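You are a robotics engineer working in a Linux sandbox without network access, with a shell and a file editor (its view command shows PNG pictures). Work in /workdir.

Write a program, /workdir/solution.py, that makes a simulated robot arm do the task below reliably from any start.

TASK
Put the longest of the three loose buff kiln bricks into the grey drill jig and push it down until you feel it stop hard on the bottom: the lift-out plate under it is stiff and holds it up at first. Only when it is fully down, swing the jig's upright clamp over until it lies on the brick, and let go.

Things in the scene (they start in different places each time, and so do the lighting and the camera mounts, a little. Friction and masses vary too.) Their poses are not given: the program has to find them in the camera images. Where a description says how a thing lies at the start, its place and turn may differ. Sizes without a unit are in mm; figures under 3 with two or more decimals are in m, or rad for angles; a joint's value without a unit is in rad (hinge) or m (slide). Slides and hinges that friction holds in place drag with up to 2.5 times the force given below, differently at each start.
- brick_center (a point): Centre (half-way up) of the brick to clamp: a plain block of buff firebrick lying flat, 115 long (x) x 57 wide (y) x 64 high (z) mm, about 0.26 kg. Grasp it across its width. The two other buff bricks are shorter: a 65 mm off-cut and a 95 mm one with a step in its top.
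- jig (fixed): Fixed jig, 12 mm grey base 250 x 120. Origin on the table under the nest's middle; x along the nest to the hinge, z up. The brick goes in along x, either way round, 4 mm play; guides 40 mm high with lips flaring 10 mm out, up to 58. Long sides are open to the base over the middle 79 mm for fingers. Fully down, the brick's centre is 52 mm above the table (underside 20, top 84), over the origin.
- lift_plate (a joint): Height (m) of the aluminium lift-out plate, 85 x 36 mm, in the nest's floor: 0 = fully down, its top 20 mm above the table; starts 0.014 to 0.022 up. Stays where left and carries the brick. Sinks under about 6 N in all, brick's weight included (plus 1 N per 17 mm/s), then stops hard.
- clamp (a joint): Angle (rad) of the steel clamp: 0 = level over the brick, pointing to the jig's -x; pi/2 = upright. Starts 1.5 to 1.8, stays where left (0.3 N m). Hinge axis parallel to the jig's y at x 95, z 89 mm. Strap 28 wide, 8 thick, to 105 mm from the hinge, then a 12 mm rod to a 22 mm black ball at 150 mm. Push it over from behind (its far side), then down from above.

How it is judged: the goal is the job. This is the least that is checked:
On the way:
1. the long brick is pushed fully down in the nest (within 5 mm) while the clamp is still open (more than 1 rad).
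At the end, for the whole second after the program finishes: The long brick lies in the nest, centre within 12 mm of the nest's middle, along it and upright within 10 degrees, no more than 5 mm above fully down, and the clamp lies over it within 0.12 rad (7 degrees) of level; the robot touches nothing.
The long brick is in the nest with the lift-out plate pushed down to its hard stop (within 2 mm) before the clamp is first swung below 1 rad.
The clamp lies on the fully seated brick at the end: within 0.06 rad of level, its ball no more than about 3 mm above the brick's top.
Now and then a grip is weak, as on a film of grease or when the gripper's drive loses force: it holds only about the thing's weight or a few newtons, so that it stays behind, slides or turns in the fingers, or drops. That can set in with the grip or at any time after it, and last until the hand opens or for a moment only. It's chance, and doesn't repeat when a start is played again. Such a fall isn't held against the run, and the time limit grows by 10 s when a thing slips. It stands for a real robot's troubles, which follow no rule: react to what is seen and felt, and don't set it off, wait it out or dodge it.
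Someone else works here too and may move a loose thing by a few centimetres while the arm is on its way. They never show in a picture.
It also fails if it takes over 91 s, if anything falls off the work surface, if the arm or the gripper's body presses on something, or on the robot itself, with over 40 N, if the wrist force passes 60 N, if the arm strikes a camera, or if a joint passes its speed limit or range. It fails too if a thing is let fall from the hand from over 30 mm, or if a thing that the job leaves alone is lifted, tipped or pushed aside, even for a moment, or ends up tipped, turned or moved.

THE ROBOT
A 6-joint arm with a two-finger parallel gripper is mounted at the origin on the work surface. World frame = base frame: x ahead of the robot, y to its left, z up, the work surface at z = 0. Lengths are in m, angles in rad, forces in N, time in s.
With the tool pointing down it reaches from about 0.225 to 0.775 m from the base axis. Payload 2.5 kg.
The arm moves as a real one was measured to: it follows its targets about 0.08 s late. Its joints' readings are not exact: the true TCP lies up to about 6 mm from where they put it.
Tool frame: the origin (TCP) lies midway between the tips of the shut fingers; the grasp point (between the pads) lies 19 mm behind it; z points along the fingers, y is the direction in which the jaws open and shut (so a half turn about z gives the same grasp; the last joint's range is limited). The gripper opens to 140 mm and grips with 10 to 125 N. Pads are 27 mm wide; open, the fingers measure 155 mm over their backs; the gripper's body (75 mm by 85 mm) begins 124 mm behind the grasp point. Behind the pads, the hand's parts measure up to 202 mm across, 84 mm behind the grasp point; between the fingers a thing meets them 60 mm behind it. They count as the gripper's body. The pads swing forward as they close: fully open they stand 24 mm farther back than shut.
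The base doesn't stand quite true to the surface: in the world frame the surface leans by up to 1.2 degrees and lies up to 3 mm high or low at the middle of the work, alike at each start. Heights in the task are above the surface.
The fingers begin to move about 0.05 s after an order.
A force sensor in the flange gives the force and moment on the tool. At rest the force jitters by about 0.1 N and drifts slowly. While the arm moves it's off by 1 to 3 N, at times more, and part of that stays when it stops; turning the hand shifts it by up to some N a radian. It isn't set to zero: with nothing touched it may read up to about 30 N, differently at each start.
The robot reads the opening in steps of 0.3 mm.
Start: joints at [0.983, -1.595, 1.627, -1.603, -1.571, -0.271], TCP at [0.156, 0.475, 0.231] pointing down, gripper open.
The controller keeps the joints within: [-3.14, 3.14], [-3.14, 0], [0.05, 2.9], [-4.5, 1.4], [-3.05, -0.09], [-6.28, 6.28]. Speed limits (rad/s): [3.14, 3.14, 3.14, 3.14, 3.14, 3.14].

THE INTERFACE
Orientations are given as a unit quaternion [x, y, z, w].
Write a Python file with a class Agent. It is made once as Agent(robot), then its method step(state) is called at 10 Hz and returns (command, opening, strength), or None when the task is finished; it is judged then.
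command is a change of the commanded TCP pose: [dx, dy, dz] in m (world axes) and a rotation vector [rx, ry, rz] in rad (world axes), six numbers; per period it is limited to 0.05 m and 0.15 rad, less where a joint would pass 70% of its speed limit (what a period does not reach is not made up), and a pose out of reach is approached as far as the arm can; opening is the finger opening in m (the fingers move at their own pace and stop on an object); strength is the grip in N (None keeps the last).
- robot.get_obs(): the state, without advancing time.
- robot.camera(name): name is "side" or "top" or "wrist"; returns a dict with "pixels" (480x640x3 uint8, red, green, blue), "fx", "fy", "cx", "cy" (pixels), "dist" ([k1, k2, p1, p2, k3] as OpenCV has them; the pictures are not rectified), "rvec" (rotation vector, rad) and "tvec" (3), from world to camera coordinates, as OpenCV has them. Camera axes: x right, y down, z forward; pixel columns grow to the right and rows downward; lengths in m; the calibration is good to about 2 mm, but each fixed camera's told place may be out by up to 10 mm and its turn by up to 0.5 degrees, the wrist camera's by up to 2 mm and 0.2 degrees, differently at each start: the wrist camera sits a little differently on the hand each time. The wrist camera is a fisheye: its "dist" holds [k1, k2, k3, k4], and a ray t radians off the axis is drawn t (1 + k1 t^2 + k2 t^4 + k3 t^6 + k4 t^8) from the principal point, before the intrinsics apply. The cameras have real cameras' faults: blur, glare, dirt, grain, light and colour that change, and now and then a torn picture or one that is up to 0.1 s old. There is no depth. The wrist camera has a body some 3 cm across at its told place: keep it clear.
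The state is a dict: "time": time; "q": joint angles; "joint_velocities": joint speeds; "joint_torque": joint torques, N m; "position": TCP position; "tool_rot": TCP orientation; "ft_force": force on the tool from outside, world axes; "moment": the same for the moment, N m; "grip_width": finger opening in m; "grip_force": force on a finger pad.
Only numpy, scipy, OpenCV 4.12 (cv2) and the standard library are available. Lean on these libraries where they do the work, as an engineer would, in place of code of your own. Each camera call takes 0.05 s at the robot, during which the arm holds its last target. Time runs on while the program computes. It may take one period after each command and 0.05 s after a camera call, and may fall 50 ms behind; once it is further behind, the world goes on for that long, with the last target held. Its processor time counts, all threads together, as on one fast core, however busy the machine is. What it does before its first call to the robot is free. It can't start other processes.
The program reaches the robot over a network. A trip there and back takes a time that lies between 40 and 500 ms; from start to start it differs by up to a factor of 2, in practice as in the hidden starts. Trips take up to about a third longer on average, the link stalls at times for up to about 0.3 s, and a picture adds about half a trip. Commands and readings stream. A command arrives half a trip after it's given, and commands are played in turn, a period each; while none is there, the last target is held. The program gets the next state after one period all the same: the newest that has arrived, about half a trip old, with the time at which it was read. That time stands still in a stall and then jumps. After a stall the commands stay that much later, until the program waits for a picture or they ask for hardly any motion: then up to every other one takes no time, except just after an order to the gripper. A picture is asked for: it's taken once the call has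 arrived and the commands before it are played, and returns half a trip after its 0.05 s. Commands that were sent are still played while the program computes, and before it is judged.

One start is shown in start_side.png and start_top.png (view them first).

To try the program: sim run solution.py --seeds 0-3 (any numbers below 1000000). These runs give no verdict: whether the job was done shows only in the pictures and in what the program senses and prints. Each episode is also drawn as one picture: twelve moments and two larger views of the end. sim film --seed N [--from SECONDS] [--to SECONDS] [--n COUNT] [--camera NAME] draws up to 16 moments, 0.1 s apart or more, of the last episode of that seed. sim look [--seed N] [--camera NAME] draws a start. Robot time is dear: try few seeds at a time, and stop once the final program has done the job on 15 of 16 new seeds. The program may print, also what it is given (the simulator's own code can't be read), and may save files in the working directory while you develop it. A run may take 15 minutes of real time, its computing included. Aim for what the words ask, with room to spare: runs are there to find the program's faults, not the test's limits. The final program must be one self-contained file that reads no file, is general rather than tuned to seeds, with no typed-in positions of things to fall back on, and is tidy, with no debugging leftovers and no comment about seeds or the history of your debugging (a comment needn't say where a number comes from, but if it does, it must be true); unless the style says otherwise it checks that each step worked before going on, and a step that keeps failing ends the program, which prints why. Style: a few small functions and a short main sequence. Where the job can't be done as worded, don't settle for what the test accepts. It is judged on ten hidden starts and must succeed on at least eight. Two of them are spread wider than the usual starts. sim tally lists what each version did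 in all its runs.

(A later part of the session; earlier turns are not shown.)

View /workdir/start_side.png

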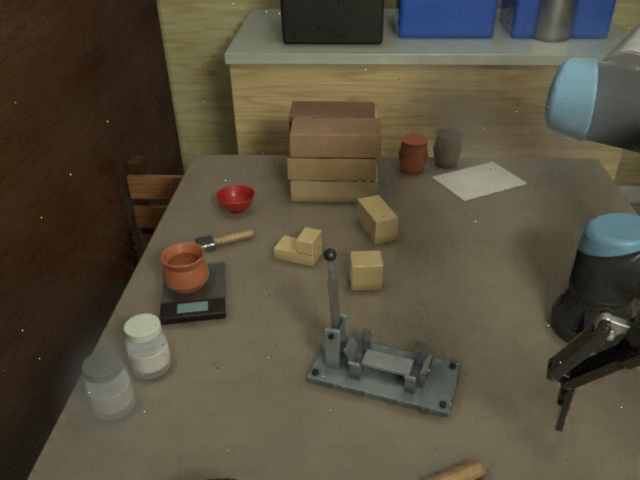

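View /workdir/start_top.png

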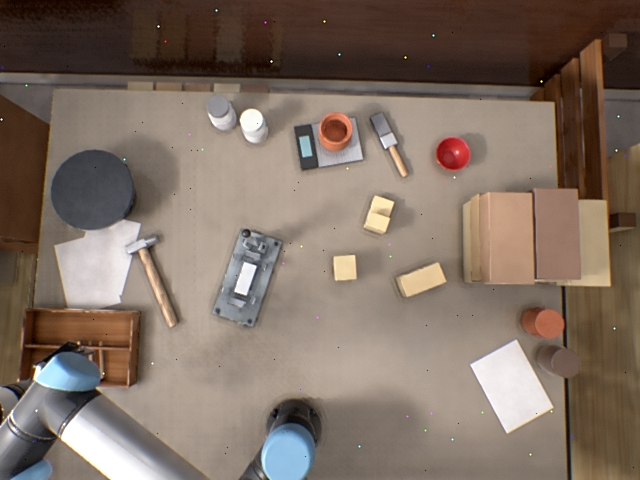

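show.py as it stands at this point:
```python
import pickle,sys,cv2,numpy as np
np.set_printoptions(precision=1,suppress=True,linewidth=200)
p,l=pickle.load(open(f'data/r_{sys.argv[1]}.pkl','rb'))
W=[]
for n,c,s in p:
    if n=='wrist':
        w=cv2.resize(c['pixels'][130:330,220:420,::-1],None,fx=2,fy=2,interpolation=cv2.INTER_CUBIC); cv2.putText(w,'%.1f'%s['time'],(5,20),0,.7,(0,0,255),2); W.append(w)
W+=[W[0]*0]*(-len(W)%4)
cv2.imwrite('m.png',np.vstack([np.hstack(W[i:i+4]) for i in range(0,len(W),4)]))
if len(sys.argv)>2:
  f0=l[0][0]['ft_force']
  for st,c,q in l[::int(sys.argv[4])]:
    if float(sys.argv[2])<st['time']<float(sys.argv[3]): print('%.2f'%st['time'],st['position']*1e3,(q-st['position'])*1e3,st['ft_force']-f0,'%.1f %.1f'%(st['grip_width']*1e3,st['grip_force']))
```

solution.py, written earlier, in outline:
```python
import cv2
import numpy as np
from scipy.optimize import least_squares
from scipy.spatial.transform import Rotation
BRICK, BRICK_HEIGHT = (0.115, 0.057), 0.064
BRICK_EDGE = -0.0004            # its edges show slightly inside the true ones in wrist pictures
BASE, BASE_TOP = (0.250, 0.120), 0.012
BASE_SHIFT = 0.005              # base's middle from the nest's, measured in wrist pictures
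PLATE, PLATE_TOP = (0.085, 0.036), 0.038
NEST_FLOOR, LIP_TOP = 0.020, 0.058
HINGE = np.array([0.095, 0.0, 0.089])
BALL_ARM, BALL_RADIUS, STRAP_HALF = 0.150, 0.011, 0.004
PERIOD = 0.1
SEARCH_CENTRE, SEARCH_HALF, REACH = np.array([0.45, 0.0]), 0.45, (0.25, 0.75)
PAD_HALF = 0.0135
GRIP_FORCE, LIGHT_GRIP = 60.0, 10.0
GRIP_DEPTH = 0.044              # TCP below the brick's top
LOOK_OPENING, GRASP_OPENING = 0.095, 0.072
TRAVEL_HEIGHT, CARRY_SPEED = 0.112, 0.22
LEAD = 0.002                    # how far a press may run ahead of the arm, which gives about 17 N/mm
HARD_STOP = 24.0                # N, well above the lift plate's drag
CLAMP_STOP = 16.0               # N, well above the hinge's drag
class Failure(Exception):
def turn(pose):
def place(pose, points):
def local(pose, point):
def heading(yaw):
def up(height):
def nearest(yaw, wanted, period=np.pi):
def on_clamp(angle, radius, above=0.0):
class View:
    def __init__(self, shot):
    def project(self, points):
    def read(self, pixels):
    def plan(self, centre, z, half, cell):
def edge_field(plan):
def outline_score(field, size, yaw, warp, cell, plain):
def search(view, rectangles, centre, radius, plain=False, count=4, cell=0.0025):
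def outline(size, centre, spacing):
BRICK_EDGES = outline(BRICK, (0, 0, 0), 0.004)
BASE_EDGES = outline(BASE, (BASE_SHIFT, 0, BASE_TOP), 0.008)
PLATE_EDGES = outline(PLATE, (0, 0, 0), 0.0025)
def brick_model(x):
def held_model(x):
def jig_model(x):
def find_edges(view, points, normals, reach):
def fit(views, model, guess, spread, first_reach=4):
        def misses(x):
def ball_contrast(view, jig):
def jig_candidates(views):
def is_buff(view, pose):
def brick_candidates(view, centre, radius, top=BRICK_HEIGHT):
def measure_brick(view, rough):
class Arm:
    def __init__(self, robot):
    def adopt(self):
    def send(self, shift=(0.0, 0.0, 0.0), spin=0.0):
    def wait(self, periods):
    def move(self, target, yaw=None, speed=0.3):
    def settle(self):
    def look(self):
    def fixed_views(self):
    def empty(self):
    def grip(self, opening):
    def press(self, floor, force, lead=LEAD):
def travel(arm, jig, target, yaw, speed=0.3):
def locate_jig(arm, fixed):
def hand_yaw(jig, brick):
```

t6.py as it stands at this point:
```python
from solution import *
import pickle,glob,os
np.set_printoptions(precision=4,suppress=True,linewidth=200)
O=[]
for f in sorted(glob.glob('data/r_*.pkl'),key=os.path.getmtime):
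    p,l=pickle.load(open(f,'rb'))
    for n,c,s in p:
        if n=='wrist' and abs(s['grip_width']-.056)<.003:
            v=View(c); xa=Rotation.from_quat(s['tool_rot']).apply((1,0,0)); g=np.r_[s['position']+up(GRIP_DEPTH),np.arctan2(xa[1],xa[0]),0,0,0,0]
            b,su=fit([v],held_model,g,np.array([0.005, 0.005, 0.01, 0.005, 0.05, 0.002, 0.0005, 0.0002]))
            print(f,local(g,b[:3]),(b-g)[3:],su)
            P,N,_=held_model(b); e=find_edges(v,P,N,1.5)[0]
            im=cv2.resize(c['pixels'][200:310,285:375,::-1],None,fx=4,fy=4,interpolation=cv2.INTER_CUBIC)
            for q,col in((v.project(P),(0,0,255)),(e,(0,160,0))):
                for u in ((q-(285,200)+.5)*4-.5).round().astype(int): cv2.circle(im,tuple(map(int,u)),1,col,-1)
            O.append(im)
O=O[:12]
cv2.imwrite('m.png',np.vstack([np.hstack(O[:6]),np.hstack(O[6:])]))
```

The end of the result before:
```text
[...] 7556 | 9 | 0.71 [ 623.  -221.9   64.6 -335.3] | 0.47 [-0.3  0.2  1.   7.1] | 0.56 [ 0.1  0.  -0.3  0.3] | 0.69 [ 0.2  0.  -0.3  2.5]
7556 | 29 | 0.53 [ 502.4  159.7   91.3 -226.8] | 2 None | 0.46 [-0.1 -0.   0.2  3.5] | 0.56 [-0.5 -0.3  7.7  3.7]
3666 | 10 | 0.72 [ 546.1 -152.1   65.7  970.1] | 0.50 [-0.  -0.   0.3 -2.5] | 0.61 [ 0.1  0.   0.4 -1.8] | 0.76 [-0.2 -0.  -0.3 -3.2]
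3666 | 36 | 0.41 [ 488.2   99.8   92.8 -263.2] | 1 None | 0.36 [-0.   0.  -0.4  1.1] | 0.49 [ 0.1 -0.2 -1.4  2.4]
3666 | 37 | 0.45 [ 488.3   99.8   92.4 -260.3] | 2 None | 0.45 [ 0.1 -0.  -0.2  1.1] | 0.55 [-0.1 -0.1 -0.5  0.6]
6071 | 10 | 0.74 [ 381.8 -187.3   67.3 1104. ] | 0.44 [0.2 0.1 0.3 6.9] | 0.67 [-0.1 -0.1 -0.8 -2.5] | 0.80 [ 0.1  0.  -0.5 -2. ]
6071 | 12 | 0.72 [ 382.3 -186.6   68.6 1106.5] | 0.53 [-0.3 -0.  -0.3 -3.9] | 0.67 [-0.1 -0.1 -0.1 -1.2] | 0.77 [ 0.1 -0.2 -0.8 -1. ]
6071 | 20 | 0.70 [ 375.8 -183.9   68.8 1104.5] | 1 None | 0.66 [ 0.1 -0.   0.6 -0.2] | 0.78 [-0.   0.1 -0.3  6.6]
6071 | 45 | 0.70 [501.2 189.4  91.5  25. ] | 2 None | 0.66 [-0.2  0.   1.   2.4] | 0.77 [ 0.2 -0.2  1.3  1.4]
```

```bash
cd /workdir; cat > t8.py <<'E'
from solution import *
import pickle,glob,os
np.set_printoptions(precision=3,suppress=True,linewidth=200)
n_=0
for f in sorted(glob.glob('data/r_*.pkl'),key=os.path.getmtime):
    p,l=pickle.load(open(f,'rb'))
    for n,c,s in p:
        if n=='wrist' and abs(s['grip_width']-.095)<.003 and s['time']<21:
            v=View(c); q=s['position']
            for sc,r in search(v,[(BRICK,.064)],q,.25,plain=False,count=7):
                if np.linalg.norm(r[:2]-q[:2])<.07: continue
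                n_+=1; b=measure_brick(v,r)
                if b is not None: print(f,round(sc,2),b,is_buff(v,b),[round(a,2) for a,_ in search(v,[(BRICK,.064)],b,.08,plain=True,count=1)])
print(n_)
E
python3 t8.py
cat > inject.py <<'E'

_B = Agent
class Agent(_B):
    n = 0
    def step(s, st):
        c = super().step(st)
        if c is None: return c
        if s.n == 0 and abs(st['grip_width'] - .056) < .002 and c[1] == 0 and st['position'][2] > .1 and s.arm.position[1] > YDROP:
            s.n = 1; print('INJECT', s.arm.position)
        if 0 < s.n < 4:
            s.n += 1; return c[0], .066, c[2]
        return c
E
t(){ (cat solution.py tail.py; sed "s/YDROP/$2/" inject.py) > inj$1.py; sim run inj$1.py --seeds $1; }; t 7 -0.15; t 22 -0.01; t 24 0.16
```

```text
data/r_5c7f.pkl 0.36 [ 0.46  -0.167  0.058 -0.039 -0.     0.    -0.001] False [0.39]
data/r_5c7f.pkl 0.34 [ 0.411  0.162  0.025 -1.401 -0.     0.    -0.   ] False [0.25]
data/r_f8ba.pkl 0.21 [ 0.472 -0.286  0.072 -0.054 -0.    -0.    -0.   ] False [0.25]
data/r_2d0f.pkl 0.16 [ 0.746 -0.136  0.052 -1.439  0.    -0.    -0.001] True [0.15]
data/r_7a79.pkl 0.19 [ 0.464 -0.322  0.054  0.837  0.     0.    -0.001] False [0.16]
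data/r_3dc2.pkl 0.23 [ 0.48  -0.309  0.05  -0.524  0.    -0.    -0.   ] True [0.18]
data/r_e8d4.pkl 0.3 [ 0.533 -0.171  0.069  0.377 -0.    -0.    -0.   ] True [0.13]
data/r_e8d4.pkl 0.26 [ 0.409 -0.289  0.055  0.854 -0.     0.    -0.001] False [0.18]
data/r_95e0.pkl 0.28 [ 0.555 -0.238  0.08  -1.42  -0.    -0.    -0.   ] True [0.18]
data/r_95e0.pkl 0.24 [ 0.422 -0.362  0.059  0.208  0.     0.    -0.001] False [0.28]
data/r_664a.pkl 0.39 [ 0.456 -0.289  0.068 -0.386 -0.    -0.    -0.   ] True [0.12]
data/r_3666.pkl 0.19 [ 0.524  0.024  0.081 -0.092  0.    -0.    -0.   ] False [0.23]
data/r_6071.pkl 0.46 [ 0.592 -0.26   0.065 -0.427  0.    -0.    -0.   ] True [0.22]
data/r_6071.pkl 0.38 [ 0.552 -0.274  0.068  1.141 -0.    -0.    -0.   ] False [0.13]
data/r_6071.pkl 0.43 [ 0.582 -0.257  0.021 -0.422  0.    -0.     0.002] True [0.15]
112
seed 7: ran (66.73 s, 0.97 s of it while the program computed)
  peaks (forces smoothed over 0.04 s; joint_speed as a share of its limit): {'wrist_N': 30.5, 'joint_speed': 0.54}
  printed:
    5.3 jig [ 0.5395  0.1183 -0.0043 -0.1478 -0.0007  0.0043  0.0004  0.0386] [0.8  1.   0.94 0.97 1.   1.   1.   1.  ]
    9.2 seen [(0.73, array([ 0.535, -0.331,  0.064,  1.292,  0.   ,  0.   ])), (0.23, array([ 0.533, -0.45 ,  0.064,  0.244,  0.   ,  0.   ]))]
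    9.2 brick [ 0.5331 -0.3302  0.0701  1.3146  0.0001 -0.     -0.0004]
    15.4 width 0.0556
    16.4 in hand [ 0.0018  0.0007 -0.0035] [ 0.0025  0.0438  0.     -0.    ] [1.   0.87 1.  ] 20.805729925632477 0.056434
    18.0 INJECT [ 0.5115 -0.1315  0.1181]
    20.3 in hand [0.0011 0.0034 0.0082] [ 0.0009  0.0061 -0.      0.0001] [0.64 0.87 0.71] 0.0 0.0
    20.3 The brick dropped out of the fingers.
    22.7 seen [(0.33, array([ 0.499, -0.114,  0.07 , -0.733,  0.   ,  0.   ]))]
    22.7 brick [ 0.5008 -0.1135  0.0651 -0.7387 -0.     -0.     -0.0005]
    24.1 seen [(0.6, array([ 0.499, -0.114,  0.07 , -0.733,  0.   ,  0.   ])), (0.33, array([ 0.429, -0.302,  0.07 ,  1.501,  0.   ,  0.   ]))]
    24.1 brick [ 0.5003 -0.1135  0.0656 -0.7357 -0.      0.     -0.0004]
    30.3 width 0.0556
    31.2 in hand [ 0.0021 -0.0007 -0.0052] [-0.0014 -0.0037 -0.     -0.0001] [1.   0.93 1.  ] 61.177568435668945 0.0556
    33.7 in hand [ 0.0013 -0.0008 -0.0045] [-0.0004  0.0113  0.     -0.0001] [1.   0.93 0.93] 61.216596364974976 0.0556
    44.4 insert None [-0.      0.      0.0317]
    46.3 seen [(0.59, array([ 0.539,  0.118,  0.098, -0.175,  0.   ,  0.   ])), (0.27, array([ 0.427, -0.068,  0.098,  1.431,  0.   ,  0.   ]))]
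    46.3 brick [ 0.5396  0.1179  0.0942 -0.155  -0.0001 -0.     -0.0008]
    54.6 seat 0.0034747878529246545 -0.011122589337011074
    64.7 clamp 0.03384983709477544
    65.1 The brick is seated and the clamp lies on it.
    65.1 data/r_4638.pkl
seed 7 drawn, picture: /workdir/pics/film_17_7.png
1 run
seed 22: ran (39.53 s, 1.63 s of it while the program computed)
  peaks (forces smoothed over 0.04 s; joint_speed as a share of its limit): {'wrist_N': 12.28, 'joint_speed': 0.59}
  printed:
    5.2 jig [ 0.5311  0.0943 -0.0039  0.1079  0.0001 -0.0057 -0.0002  0.0376] [0.8  1.   1.   0.97 1.   1.   0.74 1.  ]
    8.4 seen [(0.81, array([ 0.442, -0.278,  0.064, -0.175,  0.   ,  0.   ]))]
    8.4 brick [ 0.441  -0.2774  0.0651 -0.1759 -0.0001 -0.     -0.0006]
    13.6 width 0.0556
    14.6 in hand [ 0.0029 -0.0014 -0.0024] [ 0.0004  0.0148  0.     -0.    ] [0.86 0.93 0.93] 61.65713310241699 0.0556
    17.0 INJECT [0.528  0.0028 0.1113]
    18.0 in hand [ 0.0005  0.0002 -0.0042] [ 0.0012  0.0567  0.     -0.0001] [0.5  1.   0.71] 0.0 0.0
    18.0 The brick dropped out of the fingers.
    19.1 seen [(0.2, array([ 0.545, -0.052,  0.065,  0.105,  0.   ,  0.   ]))]
    19.1 brick None
    21.2 seen [(0.46, array([ 0.543, -0.053,  0.065,  0.244,  0.   ,  0.   ])), (0.25, array([ 0.616, -0.239,  0.065, -1.222,  0.   ,  0.   ]))]
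    21.2 brick None
    22.1 seen [(0.46, array([ 0.543, -0.053,  0.065,  0.244,  0.   ,  0.   ])), (0.25, array([ 0.61 , -0.245,  0.065, -1.431,  0.   ,  0.   ]))]
    22.1 brick None
    24.0 seen [(0.43, array([ 0.543, -0.051,  0.064,  0.314,  0.   ,  0.   ])), (0.2, array([ 0.352,  0.036,  0.064, -0.035,  0.   ,  0.   ]))]
    24.0 brick None
    25.0 seen [(0.48, array([ 0.544, -0.054,  0.064,  0.244,  0.   ,  0.   ])), (0.26, array([ 0.606, -0.242,  0.064, -1.361,  0.   ,  0.   ]))]
    25.0 brick None
    25.9 seen [(0.47, array([ 0.543, -0.051,  0.064,  0.314,  0.   ,  0.   ]))]
    25.9 brick None
    27.8 seen [(0.25, array([ 0.416, -0.139,  0.064,  1.152,  0.   ,  0.   ])), (0.22, array([ 0.57 , -0.136,  0.064,  0.384,  0.   ,  0.   ]))]
    27.8 brick None
    30.3 seen []
    31.1 seen [(0.21, array([ 0.582, -0.027,  0.064,  0.873,  0.   ,  0.   ])), (0.21, array([ 0.482, -0.079,  0.064, -1.501,  0.   ,  0.   ]))]
    31.1 brick None
    34.8 seen [(0.29, array([ 0.27 ,  0.535,  0.064, -1.571,  0.   ,  0.   ])), (0.26, array([0.274, 0.398, 0.064, 0.384, 0.   , 0.   ])), (0.24, array([ 0.385,  0.443,  0.064, -0.105,  0.   ,  0.   ]))]
    34.8 brick None
    36.2 seen [(0.28, array([0.192, 0.624, 0.064, 1.431, 0.   , 0.   ])), (0.27, array([ 0.188,  0.493,  0.064, -1.571,  0.   ,  0.   ]))]
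    36.2 brick None
    37.7 seen [(0.25, array([ 0.174,  0.534,  0.064, -1.571,  0.   ,  0.   ]))]
    37.7 brick None
    37.7 Stopped: the long brick is not seen lying flat
    37.7 data/r_cc3b.pkl
seed 22 drawn, picture: /workdir/pics/film_18_22.png
1 run
seed 24: ran (49.24 s, 1.78 s of it while the program computed)
  peaks (forces smoothed over 0.04 s; joint_speed as a share of its limit): {'wrist_N': 9.15, 'joint_speed': 0.55}; upsets: ['brick was moved 35 mm at 8.0 s']
  printed:
    5.3 jig [ 0.4637  0.2355 -0.0044  0.0202 -0.0223  0.0006  0.0008  0.0302] [0.8  0.87 0.87 0.94 1.   1.   1.   1.  ]
    9.0 seen [(0.51, array([ 0.513, -0.259,  0.064, -0.733,  0.   ,  0.   ]))]
    9.0 brick [ 0.5087 -0.2536  0.0832 -0.7276 -0.0001 -0.     -0.002 ]
    10.5 seen [(0.7, array([ 0.513, -0.262,  0.064, -0.733,  0.   ,  0.   ])), (0.21, array([ 0.441, -0.328,  0.064, -1.361,  0.   ,  0.   ]))]
    10.5 brick [ 0.5136 -0.26    0.0678 -0.7256  0.     -0.     -0.0004]
    16.6 width 0.0556
    17.6 in hand [ 0.0018  0.0007 -0.0041] [ 0.0003  0.0065  0.     -0.    ] [1.   0.93 1.  ] 60.79079747200012 0.0556
    21.0 INJECT [0.4551 0.1654 0.1117]
    21.9 in hand [-0.0039  0.0002 -0.0071] [-0.0009 -0.0175 -0.     -0.0001] [0.64 1.   0.75] 0.0 0.0
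    21.9 The brick dropped out of the fingers.
    23.5 seen [(0.3, array([ 0.493, -0.023,  0.068, -1.501,  0.   ,  0.   ]))]
    23.5 brick None
    26.9 seen [(0.3, array([ 0.396, -0.192,  0.068,  1.361,  0.   ,  0.   ]))]
    26.9 brick None
    28.7 seen [(0.26, array([ 0.258, -0.328,  0.068,  1.082,  0.   ,  0.   ]))]
    28.7 brick None
    32.9 seen [(0.34, array([ 0.451,  0.09 ,  0.064, -0.035,  0.   ,  0.   ])), (0.27, array([ 0.538,  0.104,  0.064, -1.361,  0.   ,  0.   ])), (0.23, array([0.381, 0.215, 0.064, 1.431, 0.   , 0.   ]))]
    32.9 brick None
    34.0 seen [(0.32, array([ 0.456,  0.09 ,  0.064, -0.035,  0.   ,  0.   ])), (0.21, array([ 0.539,  0.09 ,  0.064, -1.431,  0.   ,  0.   ]))]
    34.0 brick None
    35.0 seen [(0.29, array([ 0.456,  0.09 ,  0.064, -0.035,  0.   ,  0.   ])), (0.23, array([ 0.541,  0.101,  0.064, -1.292,  0.   ,  0.   ]))]
    35.0 brick None
    37.0 seen [(0.24, array([ 0.451, -0.025,  0.064, -1.571,  0.   ,  0.   ]))]
    37.0 brick None
    40.4 seen [(0.28, array([ 0.344, -0.187,  0.064,  1.292,  0.   ,  0.   ]))]
    40.4 brick None
    42.2 seen [(0.22, array([ 0.438, -0.37 ,  0.064, -0.873,  0.   ,  0.   ]))]
    42.2 brick None
    45.2 seen [(0.26, array([ 0.461,  0.09 ,  0.064, -0.035,  0.   ,  0.   ]))]
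    45.2 brick None
    46.2 seen [(0.32, array([ 0.456,  0.09 ,  0.064, -0.035,  0.   ,  0.   ])), (0.21, array([ 0.541, -0.09 ,  0.064, -1.012,  0.   ,  0.   ])), (0.21, array([ 0.586,  0.122,  0.064, -1.571,  0.   ,  0.   ]))]
    46.2 brick None
    47.2 seen [(0.24, array([ 0.532, -0.074,  0.064, -1.431,  0.   ,  0.   ])), (0.21, array([ 0.578,  0.12 ,  0.064, -1.571,  0.   ,  0.   ]))]
    47.2 brick None
    47.2 Stopped: the long brick is not seen lying flat
    47.2 data/r_8902.pkl
seed 24 drawn, picture: /workdir/pics/film_19_24.png
1 run
```

View /workdir/pics/film_18_22.png

View /workdir/pics/film_19_24.png

```bash
cd /workdir; python3 show.py cc3b; cp m.png m2.png; python3 show.py 8902; python3 -c "
import cv2,numpy as np
cv2.imwrite('m.png',np.vstack([cv2.imread('m2.png')[400:800],cv2.imread('m.png')[400:1200]]))"
```

View /workdir/m.png

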